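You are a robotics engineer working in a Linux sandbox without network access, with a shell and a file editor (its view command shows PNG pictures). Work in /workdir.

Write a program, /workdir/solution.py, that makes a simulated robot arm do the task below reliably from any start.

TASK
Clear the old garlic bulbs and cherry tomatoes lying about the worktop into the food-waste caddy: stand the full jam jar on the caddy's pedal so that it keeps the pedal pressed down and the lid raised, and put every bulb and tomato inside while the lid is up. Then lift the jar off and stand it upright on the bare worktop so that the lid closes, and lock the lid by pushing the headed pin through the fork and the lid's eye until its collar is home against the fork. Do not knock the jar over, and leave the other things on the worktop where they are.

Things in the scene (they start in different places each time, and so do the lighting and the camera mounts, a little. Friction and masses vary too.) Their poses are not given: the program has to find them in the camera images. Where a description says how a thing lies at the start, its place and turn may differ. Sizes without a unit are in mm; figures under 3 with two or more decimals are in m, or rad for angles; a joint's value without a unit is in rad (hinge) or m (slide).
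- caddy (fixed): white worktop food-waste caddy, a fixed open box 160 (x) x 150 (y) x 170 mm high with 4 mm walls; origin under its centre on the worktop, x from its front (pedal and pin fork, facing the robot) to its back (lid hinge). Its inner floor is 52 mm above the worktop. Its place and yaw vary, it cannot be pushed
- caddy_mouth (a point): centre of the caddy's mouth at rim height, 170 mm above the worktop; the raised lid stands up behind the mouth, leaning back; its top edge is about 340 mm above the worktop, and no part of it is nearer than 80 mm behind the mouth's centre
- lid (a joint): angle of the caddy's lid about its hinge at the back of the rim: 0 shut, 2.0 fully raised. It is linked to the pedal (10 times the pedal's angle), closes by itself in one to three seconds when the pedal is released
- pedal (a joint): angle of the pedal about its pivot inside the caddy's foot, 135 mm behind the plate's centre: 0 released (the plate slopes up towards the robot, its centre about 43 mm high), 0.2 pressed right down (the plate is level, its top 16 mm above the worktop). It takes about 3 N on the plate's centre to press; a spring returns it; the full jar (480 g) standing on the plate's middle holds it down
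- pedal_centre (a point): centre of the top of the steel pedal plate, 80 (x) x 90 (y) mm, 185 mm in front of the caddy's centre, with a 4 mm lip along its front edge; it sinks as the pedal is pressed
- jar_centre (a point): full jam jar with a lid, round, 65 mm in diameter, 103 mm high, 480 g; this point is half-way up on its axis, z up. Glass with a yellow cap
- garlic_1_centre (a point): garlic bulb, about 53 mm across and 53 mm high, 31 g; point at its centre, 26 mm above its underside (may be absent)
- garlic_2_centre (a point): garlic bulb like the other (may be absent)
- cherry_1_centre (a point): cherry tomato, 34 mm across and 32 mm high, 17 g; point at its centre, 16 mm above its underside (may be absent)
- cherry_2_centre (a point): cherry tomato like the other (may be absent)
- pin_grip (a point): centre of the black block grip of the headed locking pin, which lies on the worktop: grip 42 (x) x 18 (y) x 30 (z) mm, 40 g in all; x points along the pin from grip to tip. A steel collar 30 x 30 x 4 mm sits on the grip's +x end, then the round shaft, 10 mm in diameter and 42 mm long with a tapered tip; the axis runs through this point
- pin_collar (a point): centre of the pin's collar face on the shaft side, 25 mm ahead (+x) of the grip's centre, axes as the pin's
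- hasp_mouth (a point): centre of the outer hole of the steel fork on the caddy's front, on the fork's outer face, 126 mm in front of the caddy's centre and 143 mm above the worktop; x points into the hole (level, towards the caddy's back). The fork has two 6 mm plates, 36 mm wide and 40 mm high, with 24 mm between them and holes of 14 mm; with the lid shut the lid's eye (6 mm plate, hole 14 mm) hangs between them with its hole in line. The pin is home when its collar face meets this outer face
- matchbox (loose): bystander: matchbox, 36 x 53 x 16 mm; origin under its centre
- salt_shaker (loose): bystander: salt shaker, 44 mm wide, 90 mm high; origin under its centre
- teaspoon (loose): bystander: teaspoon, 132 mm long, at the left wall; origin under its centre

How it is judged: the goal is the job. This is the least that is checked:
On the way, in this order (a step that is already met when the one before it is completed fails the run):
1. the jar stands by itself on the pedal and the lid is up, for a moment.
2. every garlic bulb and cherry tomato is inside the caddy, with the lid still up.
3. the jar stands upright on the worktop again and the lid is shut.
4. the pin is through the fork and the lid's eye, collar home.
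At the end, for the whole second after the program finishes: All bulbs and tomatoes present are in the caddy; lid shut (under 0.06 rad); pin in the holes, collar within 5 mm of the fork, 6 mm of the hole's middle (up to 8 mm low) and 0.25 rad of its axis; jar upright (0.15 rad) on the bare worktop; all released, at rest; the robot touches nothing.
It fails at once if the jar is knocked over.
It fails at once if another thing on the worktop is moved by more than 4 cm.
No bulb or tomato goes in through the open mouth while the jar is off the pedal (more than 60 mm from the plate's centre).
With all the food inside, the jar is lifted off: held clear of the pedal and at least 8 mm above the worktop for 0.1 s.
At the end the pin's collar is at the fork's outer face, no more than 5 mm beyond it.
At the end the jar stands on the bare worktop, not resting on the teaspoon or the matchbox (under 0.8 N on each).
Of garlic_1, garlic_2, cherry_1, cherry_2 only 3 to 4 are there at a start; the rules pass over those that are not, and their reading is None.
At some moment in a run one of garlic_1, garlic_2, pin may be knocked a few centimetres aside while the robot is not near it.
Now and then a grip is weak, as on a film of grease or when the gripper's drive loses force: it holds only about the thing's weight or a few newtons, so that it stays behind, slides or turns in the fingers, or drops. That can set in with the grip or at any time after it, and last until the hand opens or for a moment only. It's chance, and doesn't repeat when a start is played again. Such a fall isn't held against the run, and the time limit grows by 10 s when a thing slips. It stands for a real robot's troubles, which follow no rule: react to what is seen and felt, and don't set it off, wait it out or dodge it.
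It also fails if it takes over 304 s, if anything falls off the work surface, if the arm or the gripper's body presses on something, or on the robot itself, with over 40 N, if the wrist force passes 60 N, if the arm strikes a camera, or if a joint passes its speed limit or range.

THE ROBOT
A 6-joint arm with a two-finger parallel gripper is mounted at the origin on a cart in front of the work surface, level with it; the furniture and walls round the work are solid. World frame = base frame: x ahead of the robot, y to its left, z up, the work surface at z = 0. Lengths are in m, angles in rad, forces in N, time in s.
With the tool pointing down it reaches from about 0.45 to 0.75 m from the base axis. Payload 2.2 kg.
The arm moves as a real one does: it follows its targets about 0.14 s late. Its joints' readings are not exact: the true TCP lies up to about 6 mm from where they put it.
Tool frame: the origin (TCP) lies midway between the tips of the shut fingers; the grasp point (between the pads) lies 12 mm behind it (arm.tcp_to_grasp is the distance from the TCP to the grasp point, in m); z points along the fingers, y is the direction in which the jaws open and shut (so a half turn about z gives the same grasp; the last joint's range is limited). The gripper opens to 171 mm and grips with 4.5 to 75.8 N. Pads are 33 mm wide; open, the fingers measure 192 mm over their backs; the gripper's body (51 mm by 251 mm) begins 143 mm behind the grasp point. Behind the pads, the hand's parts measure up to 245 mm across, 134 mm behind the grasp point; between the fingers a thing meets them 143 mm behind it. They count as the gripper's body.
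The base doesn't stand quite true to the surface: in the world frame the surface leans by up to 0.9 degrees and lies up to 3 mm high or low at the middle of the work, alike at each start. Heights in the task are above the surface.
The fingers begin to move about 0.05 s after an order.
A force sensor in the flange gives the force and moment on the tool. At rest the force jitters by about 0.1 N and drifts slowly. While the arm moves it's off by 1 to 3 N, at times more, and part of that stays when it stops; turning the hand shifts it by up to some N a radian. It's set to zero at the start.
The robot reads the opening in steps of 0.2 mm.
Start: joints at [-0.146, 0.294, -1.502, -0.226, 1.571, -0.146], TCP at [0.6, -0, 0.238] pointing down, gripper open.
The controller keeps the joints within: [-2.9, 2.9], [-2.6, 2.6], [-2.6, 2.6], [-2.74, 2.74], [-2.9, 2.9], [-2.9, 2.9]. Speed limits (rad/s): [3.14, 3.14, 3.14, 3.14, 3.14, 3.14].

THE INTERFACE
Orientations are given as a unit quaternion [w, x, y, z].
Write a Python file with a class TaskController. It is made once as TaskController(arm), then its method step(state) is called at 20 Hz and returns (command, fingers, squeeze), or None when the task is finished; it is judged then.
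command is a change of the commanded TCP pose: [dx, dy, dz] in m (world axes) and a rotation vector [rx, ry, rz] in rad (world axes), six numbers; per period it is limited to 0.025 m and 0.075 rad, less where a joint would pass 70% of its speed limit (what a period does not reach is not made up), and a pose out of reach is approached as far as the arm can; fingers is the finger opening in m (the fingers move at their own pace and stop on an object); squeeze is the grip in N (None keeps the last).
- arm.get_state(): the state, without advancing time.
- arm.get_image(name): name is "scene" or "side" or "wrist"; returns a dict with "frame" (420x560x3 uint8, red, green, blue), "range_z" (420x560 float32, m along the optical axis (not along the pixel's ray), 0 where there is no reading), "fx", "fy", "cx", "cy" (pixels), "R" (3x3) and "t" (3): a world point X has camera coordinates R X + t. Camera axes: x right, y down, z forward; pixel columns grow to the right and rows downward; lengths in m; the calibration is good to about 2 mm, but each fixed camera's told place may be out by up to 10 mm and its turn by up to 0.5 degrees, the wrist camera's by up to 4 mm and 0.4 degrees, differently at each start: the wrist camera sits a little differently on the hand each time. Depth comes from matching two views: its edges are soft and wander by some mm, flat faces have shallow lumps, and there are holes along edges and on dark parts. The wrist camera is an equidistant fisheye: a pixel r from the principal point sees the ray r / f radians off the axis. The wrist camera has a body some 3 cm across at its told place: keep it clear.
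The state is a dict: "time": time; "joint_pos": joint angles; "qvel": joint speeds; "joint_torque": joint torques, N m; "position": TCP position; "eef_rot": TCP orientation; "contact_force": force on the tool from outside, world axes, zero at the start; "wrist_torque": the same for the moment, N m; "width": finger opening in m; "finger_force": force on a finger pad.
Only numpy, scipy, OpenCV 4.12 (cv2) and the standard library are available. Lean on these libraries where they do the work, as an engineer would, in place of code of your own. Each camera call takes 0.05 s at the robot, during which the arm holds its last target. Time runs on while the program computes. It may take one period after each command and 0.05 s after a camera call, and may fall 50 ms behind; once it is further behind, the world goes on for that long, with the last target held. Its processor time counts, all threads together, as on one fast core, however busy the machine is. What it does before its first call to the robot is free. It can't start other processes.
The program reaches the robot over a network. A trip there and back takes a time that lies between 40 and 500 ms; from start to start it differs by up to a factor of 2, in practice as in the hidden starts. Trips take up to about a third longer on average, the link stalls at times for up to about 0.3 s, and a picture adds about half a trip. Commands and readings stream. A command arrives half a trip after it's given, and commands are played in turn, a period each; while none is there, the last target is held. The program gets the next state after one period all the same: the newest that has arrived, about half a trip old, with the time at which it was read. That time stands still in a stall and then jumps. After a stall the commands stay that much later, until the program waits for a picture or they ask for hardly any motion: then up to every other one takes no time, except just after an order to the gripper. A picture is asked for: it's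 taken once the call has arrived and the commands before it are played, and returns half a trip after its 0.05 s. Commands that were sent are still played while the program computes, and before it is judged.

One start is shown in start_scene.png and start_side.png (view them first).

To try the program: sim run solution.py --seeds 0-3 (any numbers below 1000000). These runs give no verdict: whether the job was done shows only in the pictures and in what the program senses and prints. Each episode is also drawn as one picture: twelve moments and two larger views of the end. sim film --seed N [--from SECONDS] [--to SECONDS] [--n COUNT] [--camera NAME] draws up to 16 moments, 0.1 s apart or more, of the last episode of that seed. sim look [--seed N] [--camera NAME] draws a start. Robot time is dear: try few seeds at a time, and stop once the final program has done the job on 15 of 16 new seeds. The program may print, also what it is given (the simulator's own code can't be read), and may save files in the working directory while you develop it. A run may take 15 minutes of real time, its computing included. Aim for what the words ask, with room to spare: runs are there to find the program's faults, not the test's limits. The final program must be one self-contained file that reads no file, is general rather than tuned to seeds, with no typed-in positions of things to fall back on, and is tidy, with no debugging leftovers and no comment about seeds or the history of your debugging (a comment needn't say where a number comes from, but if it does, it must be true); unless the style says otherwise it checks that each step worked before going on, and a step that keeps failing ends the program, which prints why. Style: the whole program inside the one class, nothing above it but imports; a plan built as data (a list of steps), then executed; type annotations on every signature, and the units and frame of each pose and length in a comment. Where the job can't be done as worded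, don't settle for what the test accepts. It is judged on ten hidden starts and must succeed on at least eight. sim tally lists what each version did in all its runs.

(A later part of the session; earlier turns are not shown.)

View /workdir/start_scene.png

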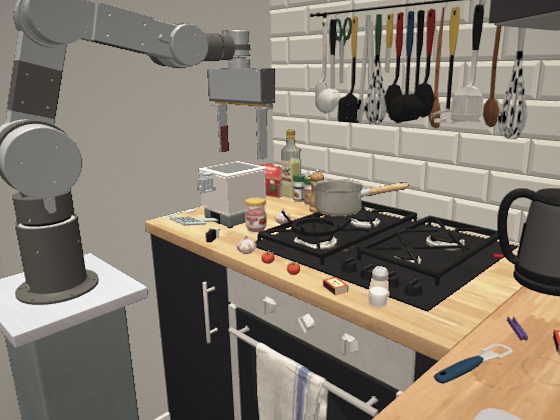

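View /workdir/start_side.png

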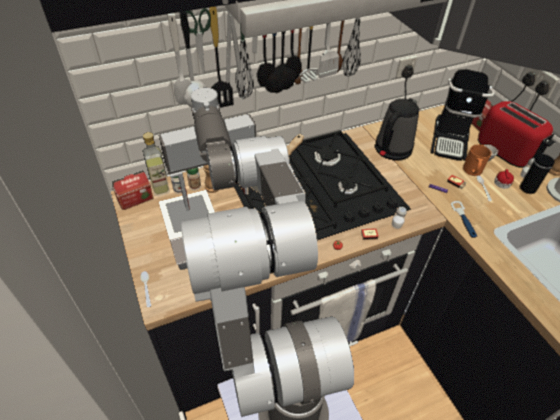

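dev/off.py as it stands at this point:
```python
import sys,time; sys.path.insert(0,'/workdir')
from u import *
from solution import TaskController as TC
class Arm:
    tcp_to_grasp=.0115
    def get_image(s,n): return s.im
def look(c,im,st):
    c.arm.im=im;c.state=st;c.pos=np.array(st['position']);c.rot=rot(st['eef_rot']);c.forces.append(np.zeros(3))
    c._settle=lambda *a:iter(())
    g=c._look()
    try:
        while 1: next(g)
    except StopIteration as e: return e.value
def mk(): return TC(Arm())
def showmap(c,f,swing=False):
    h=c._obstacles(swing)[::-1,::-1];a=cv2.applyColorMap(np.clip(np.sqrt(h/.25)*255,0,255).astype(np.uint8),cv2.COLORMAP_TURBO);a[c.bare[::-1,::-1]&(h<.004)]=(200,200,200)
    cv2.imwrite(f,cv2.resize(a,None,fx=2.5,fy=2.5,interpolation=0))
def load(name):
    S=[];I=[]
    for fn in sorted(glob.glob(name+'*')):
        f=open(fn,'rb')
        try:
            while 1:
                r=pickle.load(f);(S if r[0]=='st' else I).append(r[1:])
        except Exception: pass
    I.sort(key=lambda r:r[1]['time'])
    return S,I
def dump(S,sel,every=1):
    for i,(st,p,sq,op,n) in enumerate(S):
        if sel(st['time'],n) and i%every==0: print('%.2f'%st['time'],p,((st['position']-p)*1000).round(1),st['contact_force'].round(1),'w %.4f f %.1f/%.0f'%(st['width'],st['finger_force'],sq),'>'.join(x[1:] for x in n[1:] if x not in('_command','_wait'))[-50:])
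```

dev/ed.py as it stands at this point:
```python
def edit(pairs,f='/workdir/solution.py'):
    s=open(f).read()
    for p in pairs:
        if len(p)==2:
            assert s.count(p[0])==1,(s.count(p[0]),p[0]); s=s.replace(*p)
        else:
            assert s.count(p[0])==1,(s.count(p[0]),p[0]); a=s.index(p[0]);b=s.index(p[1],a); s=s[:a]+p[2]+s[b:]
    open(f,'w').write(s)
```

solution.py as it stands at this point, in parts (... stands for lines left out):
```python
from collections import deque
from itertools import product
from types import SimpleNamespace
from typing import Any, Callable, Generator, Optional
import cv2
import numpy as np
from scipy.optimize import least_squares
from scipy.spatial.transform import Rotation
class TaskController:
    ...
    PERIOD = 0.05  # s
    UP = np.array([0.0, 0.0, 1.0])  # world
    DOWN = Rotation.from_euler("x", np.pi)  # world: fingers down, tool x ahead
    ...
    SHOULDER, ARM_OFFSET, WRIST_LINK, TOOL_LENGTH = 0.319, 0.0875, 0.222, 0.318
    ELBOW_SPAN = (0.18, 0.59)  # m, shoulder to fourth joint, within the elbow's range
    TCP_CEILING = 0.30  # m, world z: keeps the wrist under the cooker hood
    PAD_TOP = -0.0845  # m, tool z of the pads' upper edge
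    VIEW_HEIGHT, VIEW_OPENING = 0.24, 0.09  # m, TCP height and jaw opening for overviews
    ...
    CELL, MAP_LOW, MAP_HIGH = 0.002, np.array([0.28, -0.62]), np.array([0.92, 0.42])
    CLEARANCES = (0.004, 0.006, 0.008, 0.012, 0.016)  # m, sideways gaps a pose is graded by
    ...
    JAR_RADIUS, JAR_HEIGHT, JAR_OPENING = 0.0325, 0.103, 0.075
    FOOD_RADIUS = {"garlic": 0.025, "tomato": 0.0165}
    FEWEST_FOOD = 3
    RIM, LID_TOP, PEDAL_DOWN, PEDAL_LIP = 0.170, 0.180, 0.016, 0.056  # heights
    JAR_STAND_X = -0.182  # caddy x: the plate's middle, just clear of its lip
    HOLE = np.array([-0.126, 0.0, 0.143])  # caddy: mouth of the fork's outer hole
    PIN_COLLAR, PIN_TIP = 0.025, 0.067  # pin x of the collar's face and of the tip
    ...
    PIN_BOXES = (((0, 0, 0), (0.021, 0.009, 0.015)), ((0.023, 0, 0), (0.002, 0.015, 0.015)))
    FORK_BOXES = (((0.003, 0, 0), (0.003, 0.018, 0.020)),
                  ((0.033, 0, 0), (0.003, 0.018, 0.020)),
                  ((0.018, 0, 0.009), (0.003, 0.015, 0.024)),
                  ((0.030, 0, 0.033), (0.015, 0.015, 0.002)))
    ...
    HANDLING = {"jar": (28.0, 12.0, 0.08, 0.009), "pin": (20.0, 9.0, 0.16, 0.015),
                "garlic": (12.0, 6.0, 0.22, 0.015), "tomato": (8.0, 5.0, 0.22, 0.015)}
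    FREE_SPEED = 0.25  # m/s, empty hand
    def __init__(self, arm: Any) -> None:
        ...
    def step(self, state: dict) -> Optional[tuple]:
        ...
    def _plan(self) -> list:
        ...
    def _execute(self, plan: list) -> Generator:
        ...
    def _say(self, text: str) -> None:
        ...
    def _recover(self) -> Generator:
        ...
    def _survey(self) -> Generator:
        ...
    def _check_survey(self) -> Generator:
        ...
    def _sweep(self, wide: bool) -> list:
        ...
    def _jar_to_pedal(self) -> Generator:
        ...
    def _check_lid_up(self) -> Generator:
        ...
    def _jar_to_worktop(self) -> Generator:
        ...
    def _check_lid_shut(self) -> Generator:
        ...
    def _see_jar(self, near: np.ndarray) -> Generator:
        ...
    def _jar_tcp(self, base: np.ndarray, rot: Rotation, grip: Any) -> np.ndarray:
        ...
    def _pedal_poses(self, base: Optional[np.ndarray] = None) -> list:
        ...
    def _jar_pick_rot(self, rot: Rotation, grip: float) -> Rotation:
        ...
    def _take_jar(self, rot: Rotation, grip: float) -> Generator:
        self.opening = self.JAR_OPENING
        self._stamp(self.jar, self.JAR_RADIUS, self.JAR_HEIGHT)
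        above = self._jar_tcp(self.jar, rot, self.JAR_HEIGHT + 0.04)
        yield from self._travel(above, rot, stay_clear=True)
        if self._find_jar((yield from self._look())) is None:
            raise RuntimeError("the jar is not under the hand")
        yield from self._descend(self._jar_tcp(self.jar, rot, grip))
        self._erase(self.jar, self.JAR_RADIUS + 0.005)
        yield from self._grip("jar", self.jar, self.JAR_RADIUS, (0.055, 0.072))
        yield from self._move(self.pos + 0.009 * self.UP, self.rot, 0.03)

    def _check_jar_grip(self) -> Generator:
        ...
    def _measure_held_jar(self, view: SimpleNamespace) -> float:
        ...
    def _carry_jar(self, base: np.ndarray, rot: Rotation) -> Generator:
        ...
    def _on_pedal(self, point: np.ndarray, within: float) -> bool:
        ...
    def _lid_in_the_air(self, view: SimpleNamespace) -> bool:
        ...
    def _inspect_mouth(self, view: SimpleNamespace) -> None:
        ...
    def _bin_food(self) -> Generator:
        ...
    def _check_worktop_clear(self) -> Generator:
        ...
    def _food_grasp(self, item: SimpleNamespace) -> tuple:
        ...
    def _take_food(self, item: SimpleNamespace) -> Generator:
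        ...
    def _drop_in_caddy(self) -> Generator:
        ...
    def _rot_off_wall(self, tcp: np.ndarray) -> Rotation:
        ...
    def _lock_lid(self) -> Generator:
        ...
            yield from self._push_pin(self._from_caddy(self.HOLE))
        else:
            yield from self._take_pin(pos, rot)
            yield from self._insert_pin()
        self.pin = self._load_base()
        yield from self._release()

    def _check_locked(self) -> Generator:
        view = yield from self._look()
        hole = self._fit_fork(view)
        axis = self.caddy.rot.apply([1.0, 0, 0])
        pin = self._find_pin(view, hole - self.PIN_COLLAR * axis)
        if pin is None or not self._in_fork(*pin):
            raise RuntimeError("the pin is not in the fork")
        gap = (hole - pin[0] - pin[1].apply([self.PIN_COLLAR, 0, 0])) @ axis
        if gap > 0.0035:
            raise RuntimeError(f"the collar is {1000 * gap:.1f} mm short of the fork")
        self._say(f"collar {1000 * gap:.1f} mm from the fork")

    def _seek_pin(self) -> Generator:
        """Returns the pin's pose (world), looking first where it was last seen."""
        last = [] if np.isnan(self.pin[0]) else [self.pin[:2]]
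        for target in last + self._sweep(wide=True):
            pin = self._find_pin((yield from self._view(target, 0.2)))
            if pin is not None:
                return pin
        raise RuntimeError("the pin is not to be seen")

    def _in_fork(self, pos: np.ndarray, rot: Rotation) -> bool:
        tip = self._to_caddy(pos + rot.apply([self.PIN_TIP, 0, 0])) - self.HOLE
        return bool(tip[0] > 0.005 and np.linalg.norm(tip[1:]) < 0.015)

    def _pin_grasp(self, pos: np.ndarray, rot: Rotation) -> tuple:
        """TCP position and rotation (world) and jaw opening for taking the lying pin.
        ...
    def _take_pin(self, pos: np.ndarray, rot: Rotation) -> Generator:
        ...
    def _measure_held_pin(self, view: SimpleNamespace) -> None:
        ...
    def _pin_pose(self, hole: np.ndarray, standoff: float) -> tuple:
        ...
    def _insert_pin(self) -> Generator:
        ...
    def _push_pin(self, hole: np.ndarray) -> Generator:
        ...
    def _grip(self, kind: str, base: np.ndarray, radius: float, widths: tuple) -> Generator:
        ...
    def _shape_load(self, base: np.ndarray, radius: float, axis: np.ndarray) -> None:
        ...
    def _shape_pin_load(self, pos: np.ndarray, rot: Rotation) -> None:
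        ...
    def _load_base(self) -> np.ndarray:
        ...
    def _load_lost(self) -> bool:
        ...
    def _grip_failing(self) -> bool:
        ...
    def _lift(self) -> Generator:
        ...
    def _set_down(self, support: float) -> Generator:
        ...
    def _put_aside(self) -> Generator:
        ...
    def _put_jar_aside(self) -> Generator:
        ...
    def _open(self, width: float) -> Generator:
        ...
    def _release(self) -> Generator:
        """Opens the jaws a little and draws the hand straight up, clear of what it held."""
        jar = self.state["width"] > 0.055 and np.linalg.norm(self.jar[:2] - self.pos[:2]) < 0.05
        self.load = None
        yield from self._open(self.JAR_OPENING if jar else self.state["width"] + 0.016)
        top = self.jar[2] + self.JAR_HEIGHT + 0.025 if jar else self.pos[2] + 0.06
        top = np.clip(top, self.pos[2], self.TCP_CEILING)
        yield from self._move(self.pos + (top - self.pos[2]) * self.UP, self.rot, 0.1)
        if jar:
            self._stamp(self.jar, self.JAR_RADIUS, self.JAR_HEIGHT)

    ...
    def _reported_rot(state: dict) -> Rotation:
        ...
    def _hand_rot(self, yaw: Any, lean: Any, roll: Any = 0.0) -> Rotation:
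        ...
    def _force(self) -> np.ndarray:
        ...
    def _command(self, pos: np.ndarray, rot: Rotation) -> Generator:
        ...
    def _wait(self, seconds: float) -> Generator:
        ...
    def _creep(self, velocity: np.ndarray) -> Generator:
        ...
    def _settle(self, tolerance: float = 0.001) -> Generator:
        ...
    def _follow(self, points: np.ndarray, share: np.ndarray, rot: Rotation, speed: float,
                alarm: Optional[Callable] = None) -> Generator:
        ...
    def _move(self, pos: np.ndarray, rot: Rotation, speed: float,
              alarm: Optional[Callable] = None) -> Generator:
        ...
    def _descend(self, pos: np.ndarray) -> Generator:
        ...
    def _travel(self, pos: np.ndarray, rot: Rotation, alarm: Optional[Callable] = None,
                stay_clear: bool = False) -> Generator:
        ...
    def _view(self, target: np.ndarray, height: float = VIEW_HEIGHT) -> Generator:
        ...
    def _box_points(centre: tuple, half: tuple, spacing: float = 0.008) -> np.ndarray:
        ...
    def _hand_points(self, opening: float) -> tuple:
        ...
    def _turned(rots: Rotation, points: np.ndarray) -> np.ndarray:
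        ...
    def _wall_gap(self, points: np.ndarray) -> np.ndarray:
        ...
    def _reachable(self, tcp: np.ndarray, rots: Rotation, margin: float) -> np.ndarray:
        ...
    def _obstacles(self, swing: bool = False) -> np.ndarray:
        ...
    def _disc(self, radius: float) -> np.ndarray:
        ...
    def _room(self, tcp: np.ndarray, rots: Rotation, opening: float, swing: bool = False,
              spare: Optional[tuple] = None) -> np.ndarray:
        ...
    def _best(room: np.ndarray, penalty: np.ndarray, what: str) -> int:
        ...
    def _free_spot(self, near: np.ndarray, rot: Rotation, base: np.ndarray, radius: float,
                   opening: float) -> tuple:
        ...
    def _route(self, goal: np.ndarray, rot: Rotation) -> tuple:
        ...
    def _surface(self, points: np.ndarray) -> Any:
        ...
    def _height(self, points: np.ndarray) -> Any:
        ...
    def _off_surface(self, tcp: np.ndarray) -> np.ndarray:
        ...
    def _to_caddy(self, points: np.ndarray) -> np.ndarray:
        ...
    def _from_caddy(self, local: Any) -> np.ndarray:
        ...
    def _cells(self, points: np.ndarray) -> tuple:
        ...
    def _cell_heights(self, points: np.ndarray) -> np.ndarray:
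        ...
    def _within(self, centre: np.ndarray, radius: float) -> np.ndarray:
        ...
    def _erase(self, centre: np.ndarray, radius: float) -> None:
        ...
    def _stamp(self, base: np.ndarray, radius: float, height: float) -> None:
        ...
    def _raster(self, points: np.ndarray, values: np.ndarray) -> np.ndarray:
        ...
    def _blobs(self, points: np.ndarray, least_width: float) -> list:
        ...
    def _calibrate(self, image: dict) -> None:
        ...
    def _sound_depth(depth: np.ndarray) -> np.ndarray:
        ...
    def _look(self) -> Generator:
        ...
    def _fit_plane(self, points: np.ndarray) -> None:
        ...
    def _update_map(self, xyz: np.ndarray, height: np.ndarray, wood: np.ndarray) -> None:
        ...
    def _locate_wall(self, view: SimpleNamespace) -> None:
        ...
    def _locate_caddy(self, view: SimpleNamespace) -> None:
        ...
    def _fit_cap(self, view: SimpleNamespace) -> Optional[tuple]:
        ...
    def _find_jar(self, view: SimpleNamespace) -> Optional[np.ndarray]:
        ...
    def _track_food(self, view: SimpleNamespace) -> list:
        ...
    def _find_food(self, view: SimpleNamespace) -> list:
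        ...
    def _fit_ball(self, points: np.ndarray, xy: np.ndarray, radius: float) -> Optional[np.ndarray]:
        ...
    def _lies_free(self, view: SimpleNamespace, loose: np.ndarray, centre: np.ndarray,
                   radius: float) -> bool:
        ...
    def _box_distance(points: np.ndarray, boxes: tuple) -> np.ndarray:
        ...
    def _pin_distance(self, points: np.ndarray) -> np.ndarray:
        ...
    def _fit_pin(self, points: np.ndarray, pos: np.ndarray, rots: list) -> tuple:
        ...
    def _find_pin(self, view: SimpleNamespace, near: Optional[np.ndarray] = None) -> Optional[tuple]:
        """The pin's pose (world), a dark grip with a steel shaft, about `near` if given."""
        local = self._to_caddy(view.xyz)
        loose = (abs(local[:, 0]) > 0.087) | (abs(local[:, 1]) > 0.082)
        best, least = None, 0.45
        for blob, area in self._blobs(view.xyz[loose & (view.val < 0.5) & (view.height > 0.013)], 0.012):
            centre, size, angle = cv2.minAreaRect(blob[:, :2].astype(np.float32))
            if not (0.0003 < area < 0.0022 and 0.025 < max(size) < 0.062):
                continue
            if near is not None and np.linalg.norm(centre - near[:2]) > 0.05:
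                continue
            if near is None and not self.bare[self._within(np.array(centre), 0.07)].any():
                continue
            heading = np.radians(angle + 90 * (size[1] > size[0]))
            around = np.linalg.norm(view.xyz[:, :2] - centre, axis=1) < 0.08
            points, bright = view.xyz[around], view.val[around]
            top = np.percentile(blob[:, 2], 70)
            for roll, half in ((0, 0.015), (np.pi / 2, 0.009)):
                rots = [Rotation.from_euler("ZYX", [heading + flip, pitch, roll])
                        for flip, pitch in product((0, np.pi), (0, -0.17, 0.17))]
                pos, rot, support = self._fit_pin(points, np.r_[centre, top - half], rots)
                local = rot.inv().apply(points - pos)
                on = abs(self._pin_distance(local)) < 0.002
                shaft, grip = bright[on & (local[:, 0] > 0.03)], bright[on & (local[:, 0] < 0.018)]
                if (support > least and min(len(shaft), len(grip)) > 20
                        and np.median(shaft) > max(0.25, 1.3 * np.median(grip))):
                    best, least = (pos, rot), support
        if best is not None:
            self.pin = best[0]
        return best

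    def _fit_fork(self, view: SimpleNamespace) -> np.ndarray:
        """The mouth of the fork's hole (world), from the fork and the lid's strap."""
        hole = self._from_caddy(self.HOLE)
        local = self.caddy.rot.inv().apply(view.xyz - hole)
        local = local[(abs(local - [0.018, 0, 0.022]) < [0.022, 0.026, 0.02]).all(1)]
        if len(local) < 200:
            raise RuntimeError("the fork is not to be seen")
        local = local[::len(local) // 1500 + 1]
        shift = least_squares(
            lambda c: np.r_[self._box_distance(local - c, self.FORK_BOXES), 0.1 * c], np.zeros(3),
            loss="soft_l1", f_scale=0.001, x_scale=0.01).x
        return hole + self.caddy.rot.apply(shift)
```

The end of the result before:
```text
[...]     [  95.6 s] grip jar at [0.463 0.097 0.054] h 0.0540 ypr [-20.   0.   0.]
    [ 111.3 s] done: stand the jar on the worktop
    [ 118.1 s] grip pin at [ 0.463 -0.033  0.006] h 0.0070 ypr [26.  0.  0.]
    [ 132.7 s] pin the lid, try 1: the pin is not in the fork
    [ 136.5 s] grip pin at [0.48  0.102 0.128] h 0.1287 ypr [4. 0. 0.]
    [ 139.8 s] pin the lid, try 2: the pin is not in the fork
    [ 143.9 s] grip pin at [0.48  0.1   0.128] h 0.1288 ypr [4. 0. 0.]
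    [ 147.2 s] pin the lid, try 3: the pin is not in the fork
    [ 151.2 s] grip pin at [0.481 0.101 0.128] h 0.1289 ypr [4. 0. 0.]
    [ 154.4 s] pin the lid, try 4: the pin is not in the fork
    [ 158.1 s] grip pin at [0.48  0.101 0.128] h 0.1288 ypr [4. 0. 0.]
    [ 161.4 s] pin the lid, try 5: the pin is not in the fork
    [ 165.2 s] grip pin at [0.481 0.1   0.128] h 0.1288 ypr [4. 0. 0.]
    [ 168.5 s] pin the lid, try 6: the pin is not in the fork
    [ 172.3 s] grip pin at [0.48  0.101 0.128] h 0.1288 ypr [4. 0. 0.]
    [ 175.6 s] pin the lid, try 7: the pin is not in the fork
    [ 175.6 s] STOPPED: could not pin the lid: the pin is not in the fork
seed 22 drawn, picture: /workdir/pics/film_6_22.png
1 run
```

```bash
cd /workdir; cat > dev/t4.py <<'E'
from off import *
o=[]
for r in ['data/run_1799223580','data/run_1799223886','data/run_1799224131']:
    S,I=load(r);row=[]
    k=[x for x in I if '_check_locked' in x[3]]
    j=[x for x in I if '_insert_pin' in x[3]]
    print([(round(x[1]['time'],1),x[3][-2]) for x in I if x[1]['time']>108])
    for im,st,d,n in j[-1:]+k[:4]:
        row.append(cv2.resize(im['frame'][120:300,190:350,::-1],None,fx=2.3,fy=2.3,interpolation=cv2.INTER_CUBIC))
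    o.append(np.hstack(row))
cv2.imwrite('a.png',np.vstack(o))
E
python3 dev/t4.py
```

View /workdir/a.png

View /workdir/pics/film_4_15.png

```text
[(108.4, '_view'), (110.6, '_view'), (113.5, '_take_pin'), (116.9, '_insert_pin'), (120.3, '_insert_pin'), (121.1, '_insert_pin'), (130.7, '_check_locked'), (132.2, '_view'), (134.5, '_view'), (137.4, '_view'), (139.9, '_view'), (142.5, '_view'), (148.1, '_check_locked'), (149.6, '_view'), (151.9, '_view'), (154.7, '_view'), (156.9, '_view'), (165.0, '_check_locked'), (166.4, '_view'), (174.8, '_check_locked'), (176.5, '_view'), (178.6, '_view'), (181.7, '_take_pin'), (183.1, '_view')]
[(108.2, '_view'), (110.1, '_view'), (112.8, '_take_pin'), (116.7, '_insert_pin'), (120.3, '_insert_pin'), (121.1, '_insert_pin'), (130.6, '_check_locked'), (131.9, '_view'), (137.2, '_check_locked'), (138.5, '_view'), (143.9, '_check_locked'), (145.2, '_view'), (150.7, '_check_locked'), (152.2, '_view'), (157.7, '_check_locked'), (159.0, '_view'), (164.7, '_check_locked'), (166.0, '_view'), (171.3, '_check_locked')]
[(111.0, '_view'), (113.1, '_view'), (116.0, '_take_pin'), (119.6, '_insert_pin'), (121.8, '_insert_pin'), (122.6, '_insert_pin'), (132.3, '_check_locked'), (133.9, '_view'), (139.5, '_check_locked'), (140.9, '_view'), (146.9, '_check_locked'), (148.2, '_view'), (154.2, '_check_locked'), (155.5, '_view'), (161.1, '_check_locked'), (162.5, '_view'), (168.2, '_check_locked'), (169.5, '_view'), (175.3, '_check_locked')]
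```

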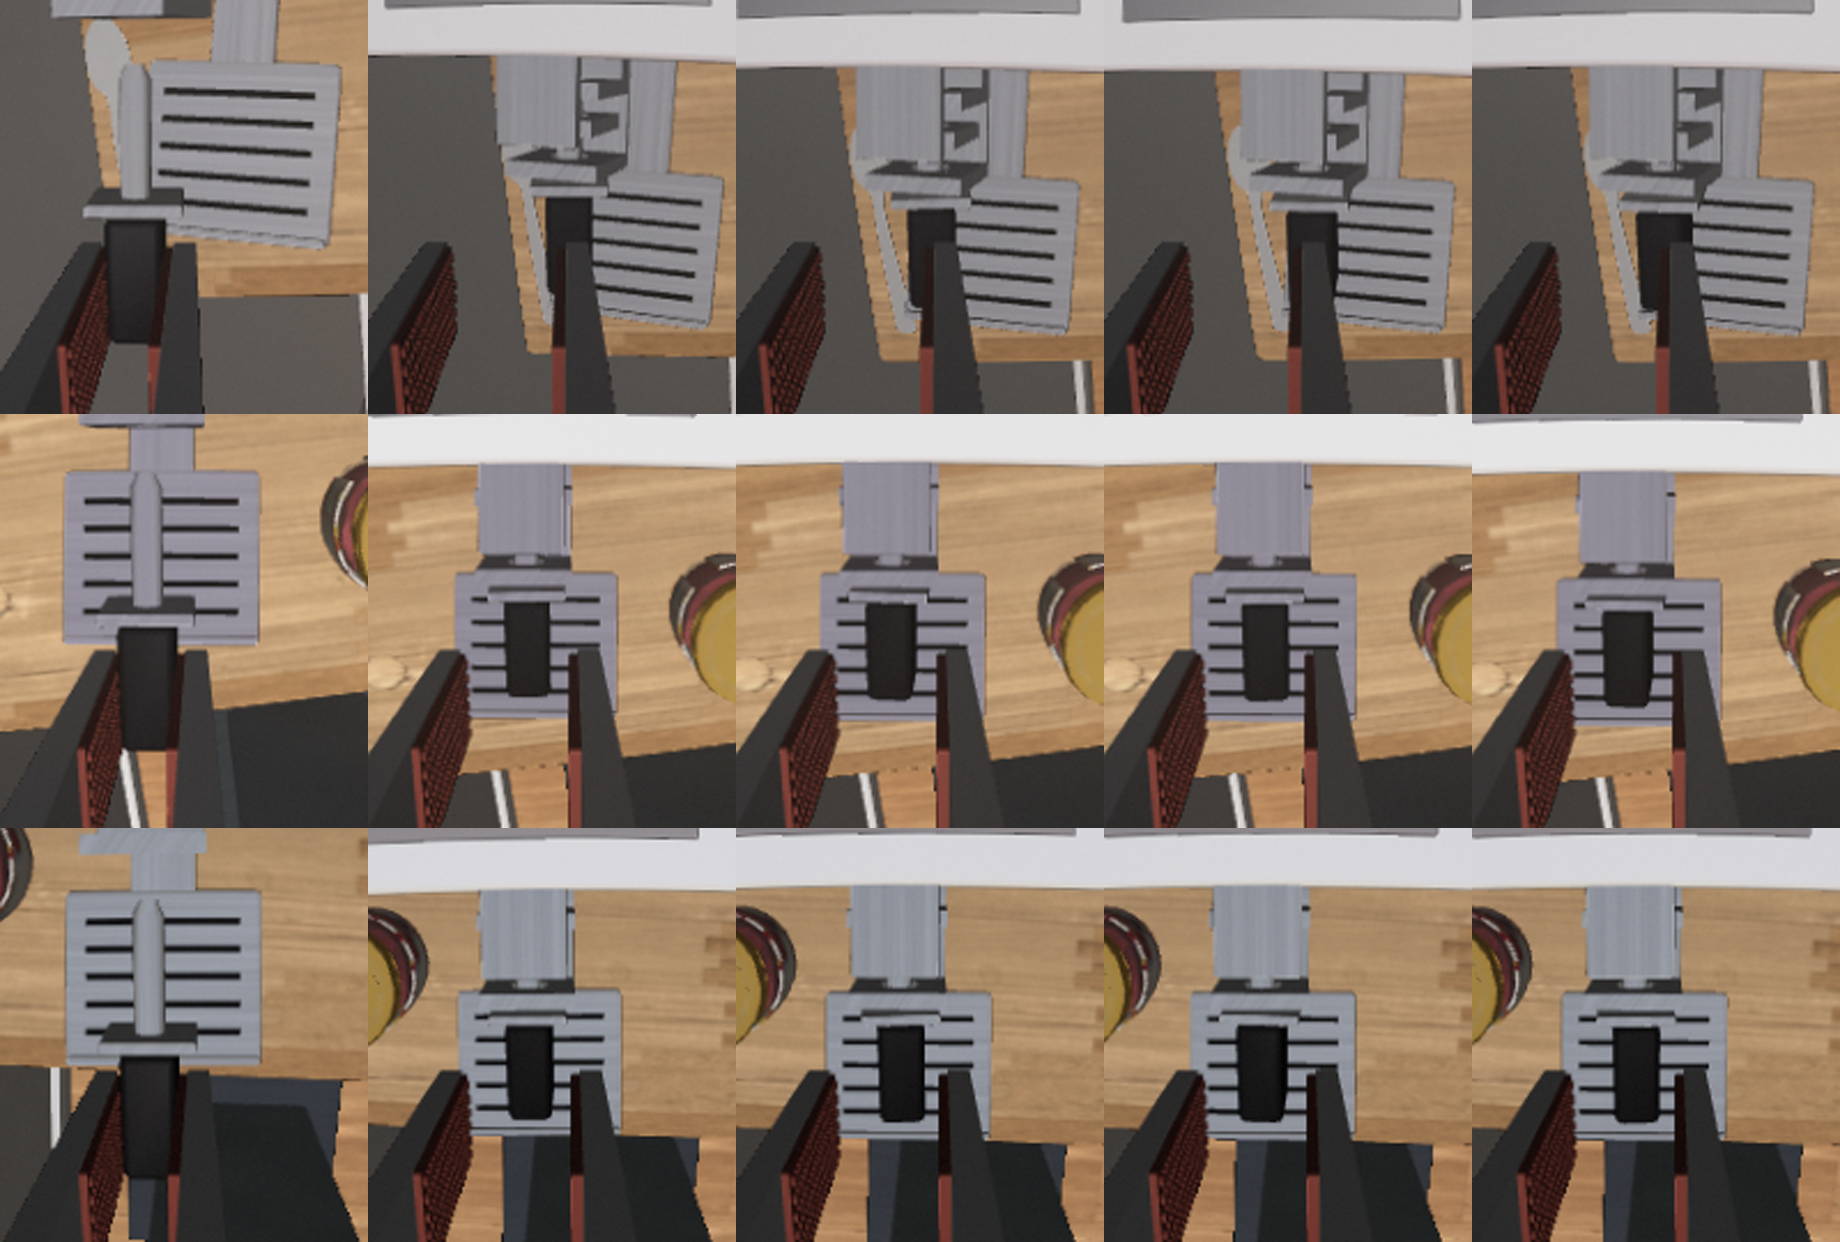

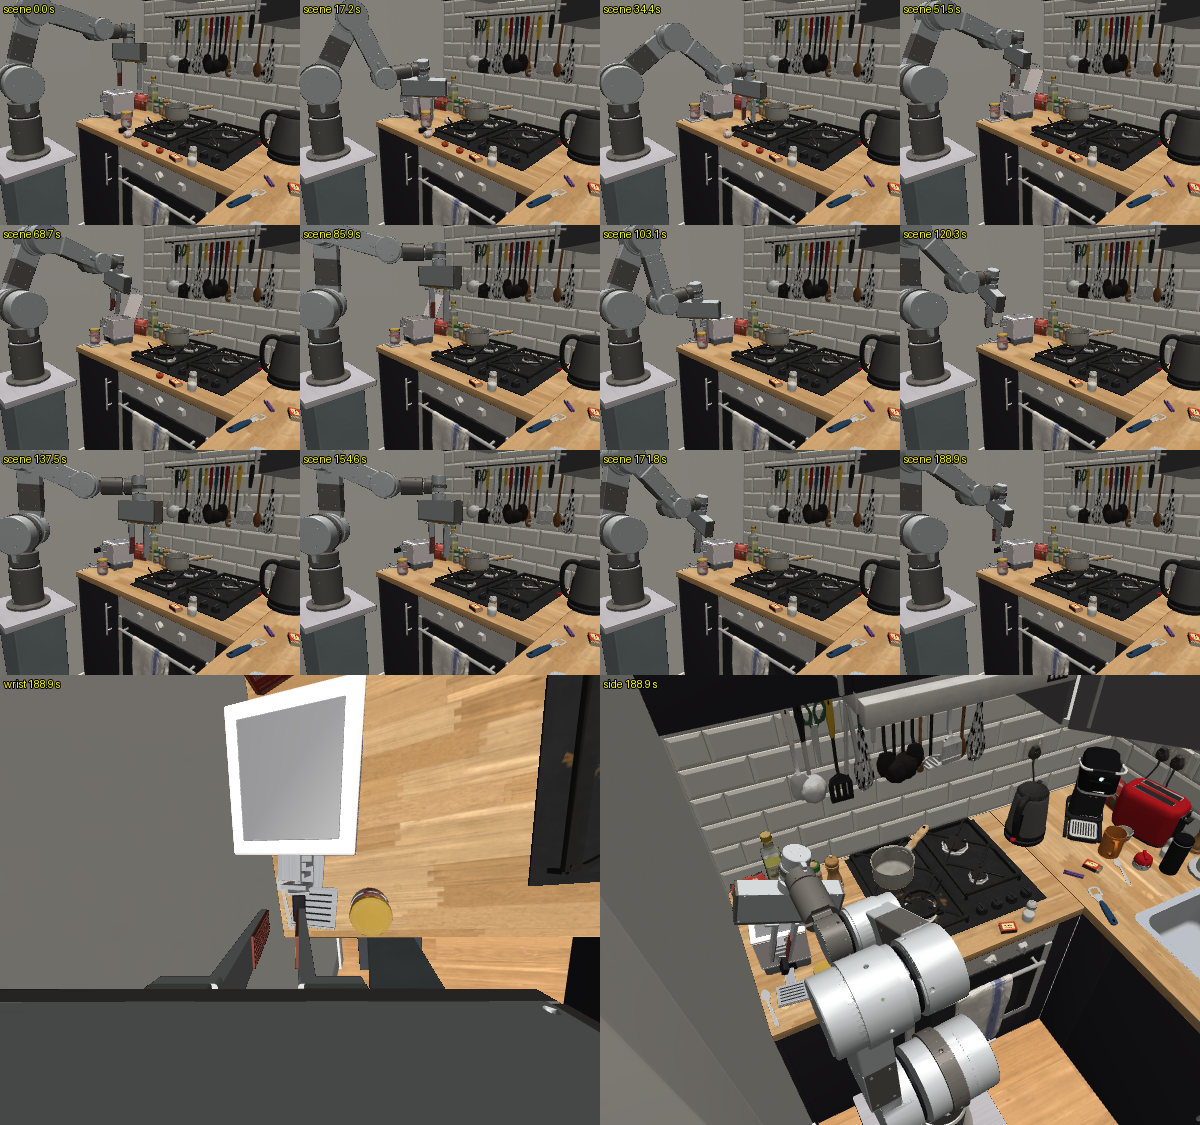

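```bash
cd /workdir/dev; python3 - <<'E'
from ed import edit
edit([
('    def _check_locked(self)','    def _in_fork(','''    def _check_locked(self) -> Generator:
        view = yield from self._view(self._from_caddy(self.HOLE - [0.02, 0, 0])[:2], 0.2)
        pin = self._find_seated_pin(view)
        if pin is None:
            raise RuntimeError("the pin is not in the fork")
        collar = pin[0] + pin[1].apply([self.PIN_COLLAR, 0, 0])
        gap = (self._fit_fork(view) - collar) @ self.caddy.rot.apply([1, 0, 0])
        if gap > 0.0035:
            raise RuntimeError(f"the collar is {1000 * gap:.1f} mm short of the fork")
        self._say(f"the collar's centre is {1000 * gap:.1f} mm from the fork")

    def _seek_pin(self) -> Generator:
        """Returns the pin's pose (world), looking first where it was last seen."""
        last = [] if np.isnan(self.pin[0]) else [self.pin[:2]]
        for target in last + self._sweep(wide=True)[::-1 if last else 1]:
            view = yield from self._view(target, 0.2)
            pin = self._find_seated_pin(view) or self._find_pin(view)
            if pin is not None:
                return pin
        raise RuntimeError("the pin is not to be seen")

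'''.replace('[::-1 if last else 1]','')),
('''        loose = (abs(local[:, 0]) > 0.087) | (abs(local[:, 1]) > 0.082)
        best, least''','''        loose = ((abs(local[:, 0]) > 0.087) | (abs(local[:, 1]) > 0.082)) & (view.height < 0.11)
        best, least'''),
('''    def _fit_fork(''','''    def _find_seated_pin(self, view: SimpleNamespace) -> Optional[tuple]:
        """The pose (world) of the pin if it hangs in the fork, from its grip and collar."""
        x, y, z = (self._to_caddy(view.xyz) - self.HOLE).T
        out = (x > -0.09) & (x < -0.002) & (abs(y) < 0.025) & (abs(z) < 0.025)
        if out.sum() < 200:
            return None
        guess = self._from_caddy(self.HOLE + [np.percentile(x[out], 1) + 0.021, 0, -0.005])
        rots = [self.caddy.rot * Rotation.from_euler("YX", [-0.12, roll])
                for roll in np.arange(-1.5, 1.6, 0.25)]
        pos, rot, support = self._fit_pin(view.xyz[out], guess, rots)
        return (pos, rot) if support > 0.3 and self._in_fork(pos, rot) else None

    def _fit_fork('''),
('''        """Opens the jaws a little and draws''','        if jar:\n            self._stamp','''        """Opens the jaws a little and draws the hand up, clear of what it held."""
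        jar = self.state["width"] > 0.055 and np.linalg.norm(self.jar[:2] - self.pos[:2]) < 0.05
        self.load = None
        yield from self._open(self.JAR_OPENING if jar else self.state["width"] + 0.016)
        if not jar:
            yield from self._move(self.pos - self.rot.apply([0, 0, 0.025]), self.rot, 0.1)
        top = self.jar[2] + self.JAR_HEIGHT + 0.025 if jar else self.pos[2] + 0.035
        top = np.clip(top, self.pos[2], self.TCP_CEILING - 0.01)
        yield from self._move(self.pos + (top - self.pos[2]) * self.UP, self.rot, 0.1)
'''),
])
E
cat > replay.py <<'E'
from off import *
from types import SimpleNamespace as NS
def replay(r,cb):
    S,I=load(r);c=mk()
    for i,(im,st,d,n) in enumerate(I):
        c.load=d['load'] and NS(**d['load']);c.lid_up=d['lid_up']
        v=look(c,im,st);c.pos=d['pos'];c.rot=d['rot']
        if i<2: c._locate_wall(v);c._locate_caddy(v)
        cb(c,v,i,st,n,im)
    return c
if __name__=='__main__':
  for r in sys.argv[1:]:
    def cb(c,v,i,st,n,im):
        if c.load is not None: return
        p=c._find_pin(v);q=c._find_seated_pin(v);s=''
        if q: s='SEAT %s %s'%((c.caddy.rot.inv().apply(q[0]+q[1].apply([.025,0,0])-c._fit_fork(v))*1000).round(1),(c.caddy.rot.inv()*q[1]).as_euler('ZYX').round(2))
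        print('%.0f'%st['time'],n[-2],[(f.kind[0],(f.centre[:2]*1000).round().tolist()) for f in v.food],p and ((p[0]*1000).round(),p[1].as_euler('ZYX').round(2)),s)
        if 55<st['time']<60: showmap(c,'map_%s.png'%r[-3:])
    replay(r,cb)
E
cd ..; for r in 1799223580 1799223886 1799224131; do python3 dev/replay.py data/run_$r > /tmp/$r.txt & done; wait; cat /tmp/1799223580.txt; tail -16 /tmp/1799223886.txt /tmp/1799224131.txt -q 2>/dev/null || for f in /tmp/1799223886.txt /tmp/1799224131.txt; do cat $f; done
```

View /workdir/map_131.png

```text
0 _survey [] (array([477., -76.,  14.]), array([-0.21,  0.01,  0.11])) 
3 _view [('g', [447.0, -159.0]), ('g', [697.0, -64.0]), ('t', [431.0, -407.0]), ('t', [435.0, -306.0])] None 
5 _view [('g', [697.0, -63.0]), ('t', [432.0, -406.0]), ('t', [436.0, -305.0])] (array([476., -75.,  15.]), array([-0.21,  0.01,  0.06])) 
7 _view [('g', [448.0, -157.0]), ('g', [697.0, -62.0]), ('t', [432.0, -406.0]), ('t', [436.0, -304.0])] (array([478., -75.,  14.]), array([-0.2 , -0.  , -0.03])) 
9 _view [('g', [447.0, -158.0]), ('g', [697.0, -63.0]), ('t', [432.0, -407.0]), ('t', [436.0, -304.0])] (array([477., -76.,  13.]), array([-0.2 ,  0.01,  0.04])) 
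11 _view [('g', [447.0, -158.0]), ('g', [697.0, -64.0]), ('t', [431.0, -407.0]), ('t', [435.0, -306.0])] (array([478., -76.,  12.]), array([-0.21,  0.  ,  0.05])) 
12 _view [('g', [448.0, -157.0]), ('g', [697.0, -63.0]), ('t', [432.0, -407.0]), ('t', [435.0, -305.0])] (array([477., -76.,  13.]), array([-0.19,  0.01,  0.06])) 
14 _take_jar [('g', [699.0, -66.0])] (array([479., -78.,  14.]), array([-0.2 ,  0.01,  0.03])) 
30 _view [('g', [447.0, -159.0]), ('g', [697.0, -64.0]), ('t', [432.0, -408.0]), ('t', [436.0, -306.0])] (array([478., -77.,  12.]), array([-0.19,  0.01,  0.03])) 
33 _take_food [('g', [699.0, -64.0])] None 
42 _drop_in_caddy [('g', [448.0, -159.0])] (array([ 550., -105.,   13.]), array([-0.17,  0.01,  0.04])) SEAT [-34.1  -0.3  -9.2] [0.11 0.01 0.  ]
45 _take_food [('g', [449.0, -158.0]), ('t', [433.0, -407.0]), ('t', [437.0, -305.0])] (array([ 551., -104.,   13.]), array([-0.18,  0.  ,  0.  ])) 
54 _drop_in_caddy [] (array([ 550., -104.,   13.]), array([-0.18,  0.01,  0.02])) 
58 _take_food [('t', [435.0, -408.0]), ('t', [438.0, -306.0])] None 
68 _drop_in_caddy [] (array([ 550., -105.,   13.]), array([-0.18,  0.01,  0.02])) 
72 _take_food [('t', [434.0, -408.0])] (array([ 551., -105.,   14.]), array([-0.16,  0.01,  0.02])) 
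82 _drop_in_caddy [] (array([ 550., -104.,   13.]), array([-0.18,  0.01,  0.02])) 
84 _view [] (array([ 549., -104.,   14.]), array([-0.18,  0.01,  0.06])) SEAT [-26.7  -3.7  -9.1] [-0.11  0.01  0.01]
86 _view [] (array([ 550., -103.,   14.]), array([-0.18,  0.02,  0.01])) 
88 _view [] (array([ 551., -104.,   12.]), array([-0.18,  0.02, -0.01])) 
90 _view [] (array([ 550., -105.,   11.]), array([-0.18,  0.01,  0.04])) 
91 _view [] (array([ 550., -105.,   11.]), array([-0.19,  0.02,  0.07])) 
92 _take_jar [] None 
108 _view [] (array([ 551., -105.,   12.]), array([-0.19,  0.01,  0.05])) 
111 _view [] (array([ 550., -104.,   14.]), array([-0.17,  0.01,  0.01])) 
113 _take_pin [] (array([ 551., -103.,   14.]), array([-0.18,  0.01, -0.01])) 
131 _check_locked [] None 
132 _view [] None SEAT [-2.8  0.4 -2.3] [-0.02 -0.12  0.37]
134 _view [] None 
137 _view [] None 
140 _view [] None SEAT [-2.4  0.8 -2.4] [-0.03 -0.12  0.31]
142 _view [] None SEAT [-3.  -0.5 -2.4] [-0.04 -0.12  0.37]
148 _check_locked [] None SEAT [-2.6 -0.5 -2.9] [-0.03 -0.11  0.36]
150 _view [] None SEAT [-2.7 -0.  -2.3] [-0.02 -0.12  0.35]
152 _view [] None 
155 _view [] None 
157 _view [] None SEAT [-1.6  0.9 -2.3] [-0.02 -0.12  0.32]
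165 _check_locked [] None 
166 _view [] None SEAT [-3.9 -1.3 -2.5] [-0.03 -0.13  0.25]
175 _check_locked [] None SEAT [-3.4  1.3 -2.6] [ 0.05 -0.13  0.16]
176 _view [] None SEAT [-3.1  0.6 -2.3] [-0.01 -0.13  0.16]
179 _view [] None 
182 _take_pin [] None SEAT [-3.2  0.6 -2.5] [-0.01 -0.12  0.17]
183 _view [] None SEAT [-3.9  1.  -2.2] [-0.02 -0.13  0.15]
0 _survey [] (array([504., -60.,  14.]), array([-0.39,  0.01,  0.01])) 
3 _view [('g', [453.0, -369.0]), ('g', [696.0, -67.0]), ('t', [434.0, -181.0]), ('t', [455.0, -283.0])] (array([504., -61.,  13.]), array([-0.4 ,  0.01,  0.06])) 
5 _view [('g', [452.0, -369.0]), ('g', [695.0, -68.0]), ('t', [455.0, -283.0])] (array([504., -60.,  14.]), array([-0.41,  0.  ,  0.06])) 
7 _view [('g', [451.0, -366.0]), ('g', [694.0, -65.0]), ('t', [432.0, -180.0]), ('t', [454.0, -282.0])] (array([503., -58.,  15.]), array([-0.4 ,  0.01,  0.01])) 
9 _view [('g', [452.0, -367.0]), ('g', [695.0, -66.0]), ('t', [433.0, -180.0]), ('t', [455.0, -281.0])] (array([504., -59.,  13.]), array([-0.4 ,  0.01, -0.05])) 
10 _view [('g', [453.0, -367.0]), ('g', [696.0, -67.0]), ('t', [434.0, -179.0]), ('t', [455.0, -282.0])] (array([505., -60.,  13.]), array([-0.41,  0.01,  0.02])) 
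12 _view [('g', [452.0, -368.0]), ('g', [695.0, -66.0]), ('t', [433.0, -181.0]), ('t', [456.0, -282.0])] (array([504., -60.,  14.]), array([-0.38,  0.01,  0.02])) 
14 _take_jar [('g', [454.0, -368.0]), ('g', [696.0, -66.0]), ('t', [435.0, -180.0]), ('t', [457.0, -282.0])] None 
29 _view [('g', [454.0, -368.0]), ('g', [696.0, -67.0]), ('t', [434.0, -181.0]), ('t', [456.0, -283.0])] (array([506., -61.,  13.]), array([-0.39,  0.01,  0.01])) 
31 _take_food [('g', [454.0, -367.0]), ('g', [698.0, -66.0]), ('t', [436.0, -179.0]), ('t', [458.0, -282.0])] (array([506., -59.,  14.]), array([-0.4 ,  0.  ,  0.02])) 
42 _drop_in_caddy [('g', [454.0, -369.0]), ('t', [435.0, -182.0]), ('t', [457.0, -283.0])] (array([504., -61.,  14.]), array([-0.4 ,  0.01,  0.05])) 
45 _take_food [('g', [453.0, -367.0]), ('t', [434.0, -180.0]), ('t', [455.0, -282.0])] (array([504., -59.,  14.]), array([-0.4 ,  0.  , -0.01])) 
55 _drop_in_caddy [('g', [453.0, -368.0]), ('t', [456.0, -283.0])] (array([505., -61.,  14.]), array([-0.41,  0.  ,  0.03])) 
58 _take_food [('g', [452.0, -368.0]), ('t', [456.0, -283.0])] (array([503., -60.,  14.]), array([-0.39, -0.  , -0.05])) 
69 _drop_in_caddy [('g', [454.0, -368.0])] (array([505., -61.,  14.]), array([-0.4 ,  0.  ,  0.04])) SEAT [-30.1   1.9  -8.8] [ 0.2  -0.01  0.01]
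72 _take_food [('g', [452.0, -367.0])] (array([504., -59.,  15.]), array([-0.41, -0.  ,  0.  ])) 
83 _drop_in_caddy [] (array([504., -61.,  14.]), array([-0.4 ,  0.  ,  0.05])) 
84 _view [] (array([504., -60.,  14.]), array([-0.41,  0.01,  0.07])) 
86 _view [] (array([502., -58.,  15.]), array([-0.39,  0.01, -0.02])) 
88 _view [] (array([504., -58.,  13.]), array([-0.4 ,  0.01, -0.01])) 
90 _view [] (array([505., -60.,  13.]), array([-0.4 ,  0.01,  0.06])) 
91 _view [] (array([505., -60.,  13.]), array([-0.39,  0.02,  0.02])) 
92 _take_jar [] (array([505., -60.,  13.]), array([-0.39,  0.01,  0.03])) 
108 _view [] (array([503., -60.,  13.]), array([-0.38,  0.01,  0.03])) 
110 _view [] (array([504., -60.,  14.]), array([-0.41,  0.  ,  0.07])) 
113 _take_pin [] (array([505., -60.,  14.]), array([-0.39,  0.  ,  0.01])) 
131 _check_locked [] None SEAT [-2.1  0.4 -2.5] [-0.01 -0.13  0.03]
132 _view [] None SEAT [-2.5  0.  -2.7] [-0.04 -0.11  0.06]
137 _check_locked [] None SEAT [ 1.2  2.  -2.3] [-0.   -0.12 -0.06]
139 _view [] None SEAT [-2.2  0.2 -2.5] [-0.02 -0.12 -0.06]
144 _check_locked [] None SEAT [ 1.3  0.4 -2.4] [ 0.   -0.12  0.08]
145 _view [] None SEAT [-2.6 -2.3 -2.6] [-0.1  -0.11  0.07]
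151 _check_locked [] None SEAT [-2.2  2.4 -2.6] [-0.01 -0.12 -0.03]
152 _view [] None SEAT [-1.8  0.4 -2.4] [-0.01 -0.12 -0.05]
158 _check_locked [] None SEAT [-2.6 -0.8 -2.7] [-0.   -0.12  0.08]
159 _view [] None SEAT [-1.9 -0.3 -2.7] [-0.02 -0.12  0.1 ]
165 _check_locked [] None SEAT [-2.3  1.3 -2.8] [ 0.03 -0.12 -0.04]
166 _view [] None SEAT [-2.2  0.8 -2.5] [-0.01 -0.12 -0.03]
171 _check_locked [] None SEAT [ 1.3  2.1 -2.1] [ 0.05 -0.12  0.04]
0 _survey [] (array([467., -32.,  14.]), array([ 0.44, -0.  , -0.05])) 
3 _view [('g', [450.0, -176.0]), ('g', [699.0, -69.0]), ('t', [445.0, -321.0]), ('t', [448.0, -417.0])] (array([467., -32.,  13.]), array([ 0.45, -0.  ,  0.06])) 
5 _view [('g', [699.0, -70.0]), ('t', [445.0, -321.0]), ('t', [448.0, -417.0])] None 
7 _view [('g', [449.0, -173.0]), ('g', [699.0, -67.0]), ('t', [445.0, -318.0]), ('t', [447.0, -414.0])] (array([467., -29.,  14.]), array([ 0.46, -0.01, -0.02])) 
9 _view [('g', [449.0, -173.0]), ('g', [699.0, -68.0]), ('t', [445.0, -319.0]), ('t', [448.0, -415.0])] (array([466., -30.,  14.]), array([ 0.43,  0.  , -0.06])) 
11 _view [('g', [450.0, -174.0]), ('g', [700.0, -69.0]), ('t', [449.0, -417.0]), ('t', [446.0, -320.0])] (array([468., -31.,  13.]), array([0.45, 0.  , 0.03])) 
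13 _view [('g', [450.0, -174.0]), ('g', [699.0, -68.0]), ('t', [445.0, -319.0]), ('t', [447.0, -416.0])] (array([467., -31.,  13.]), array([ 0.46, -0.  ,  0.01])) 
14 _take_jar [('g', [450.0, -174.0]), ('g', [699.0, -68.0]), ('t', [445.0, -319.0]), ('t', [447.0, -416.0])] (array([466., -31.,  14.]), array([ 0.45, -0.01, -0.  ])) 
29 _view [('g', [450.0, -174.0]), ('g', [699.0, -69.0]), ('t', [445.0, -320.0]), ('t', [448.0, -418.0])] (array([467., -32.,  13.]), array([ 0.46, -0.  ,  0.01])) SEAT [-28.3   2.7  -9.6] [ 0.17 -0.01  0.01]
31 _take_food [('g', [450.0, -175.0]), ('g', [699.0, -69.0]), ('t', [448.0, -417.0]), ('t', [446.0, -320.0])] (array([467., -31.,  14.]), array([ 0.45, -0.  , -0.02])) 
42 _drop_in_caddy [('g', [451.0, -175.0]), ('t', [445.0, -321.0]), ('t', [449.0, -418.0])] (array([467., -32.,  14.]), array([ 0.45,  0.  , -0.  ])) SEAT [-33.    0.5  -9.7] [ 0.14 -0.    0.  ]
45 _take_food [('g', [449.0, -173.0]), ('t', [447.0, -415.0]), ('t', [445.0, -318.0])] (array([466., -30.,  14.]), array([ 0.45, -0.  , -0.02])) 
55 _drop_in_caddy [('t', [446.0, -320.0]), ('t', [448.0, -418.0])] (array([468., -32.,  14.]), array([ 0.46, -0.  , -0.01])) SEAT [-32.9   0.6  -9.5] [ 0.17 -0.01  0.  ]
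58 _take_food [('t', [445.0, -318.0]), ('t', [448.0, -416.0])] (array([467., -31.,  15.]), array([ 0.48, -0.  ,  0.02])) 
69 _drop_in_caddy [('t', [448.0, -418.0])] (array([467., -32.,  14.]), array([ 0.45,  0.  , -0.  ])) SEAT [-33.5   0.9  -9.5] [ 0.12 -0.01  0.  ]
72 _take_food [('t', [447.0, -415.0])] None 
83 _drop_in_caddy [] (array([468., -32.,  14.]), array([ 0.46, -0.01,  0.02])) SEAT [-32.8  -3.2  -9.5] [-0.13 -0.01  0.01]
85 _view [] (array([467., -32.,  14.]), array([ 0.46, -0.01, -0.02])) 
87 _view [] (array([467., -29.,  14.]), array([ 0.46, -0.01, -0.02])) 
89 _view [] (array([466., -29.,  14.]), array([ 0.43,  0.  , -0.01])) 
91 _view [] (array([468., -31.,  13.]), array([ 0.46,  0.01, -0.  ])) SEAT [-27.6   1.3  -9.4] [ 0.11 -0.    0.  ]
92 _view [] (array([468., -31.,  13.]), array([ 0.44, -0.  ,  0.03])) SEAT [-32.8  -2.6  -9.7] [-0.17 -0.    0.01]
93 _take_jar [] (array([467., -31.,  14.]), array([ 0.45, -0.  ,  0.02])) 
111 _view [] (array([468., -33.,  13.]), array([ 0.46, -0.  , -0.02])) 
113 _view [] (array([466., -32.,  14.]), array([ 0.45, -0.  , -0.07])) 
116 _take_pin [] (array([467., -31.,  14.]), array([ 0.45, -0.01,  0.03])) 
132 _check_locked [] None SEAT [-2.5  2.3 -2.9] [ 0.   -0.13 -0.02]
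134 _view [] None SEAT [-2.7  0.9 -2.8] [-0.   -0.13  0.01]
140 _check_locked [] None SEAT [ 0.7 -1.3 -2.5] [ 0.02 -0.13  0.1 ]
141 _view [] None SEAT [-2.4  0.8 -2.8] [-0.04 -0.12  0.07]
147 _check_locked [] None SEAT [ 0.5 -0.3 -2.6] [-0.05 -0.13 -0.05]
148 _view [] None SEAT [ 2.1  1.9 -2.3] [-0.02 -0.12 -0.05]
154 _check_locked [] None SEAT [-2.8  2.3 -2.9] [ 0.03 -0.13  0.09]
156 _view [] None SEAT [-2.2  0.  -2.8] [-0.05 -0.13  0.11]
161 _check_locked [] None SEAT [ 0.8  0.1 -2.5] [-0.04 -0.12  0.04]
162 _view [] None SEAT [-1.5 -0.1 -2.7] [-0.02 -0.13  0.04]
168 _check_locked [] None SEAT [ 1.3  0.3 -2.6] [-0.04 -0.12 -0.07]
170 _view [] None SEAT [-2.1 -0.5 -2.6] [-0.03 -0.14 -0.06]
175 _check_locked [] None SEAT [ 0.9  1.9 -2.3] [-0.03 -0.13  0.09]
```

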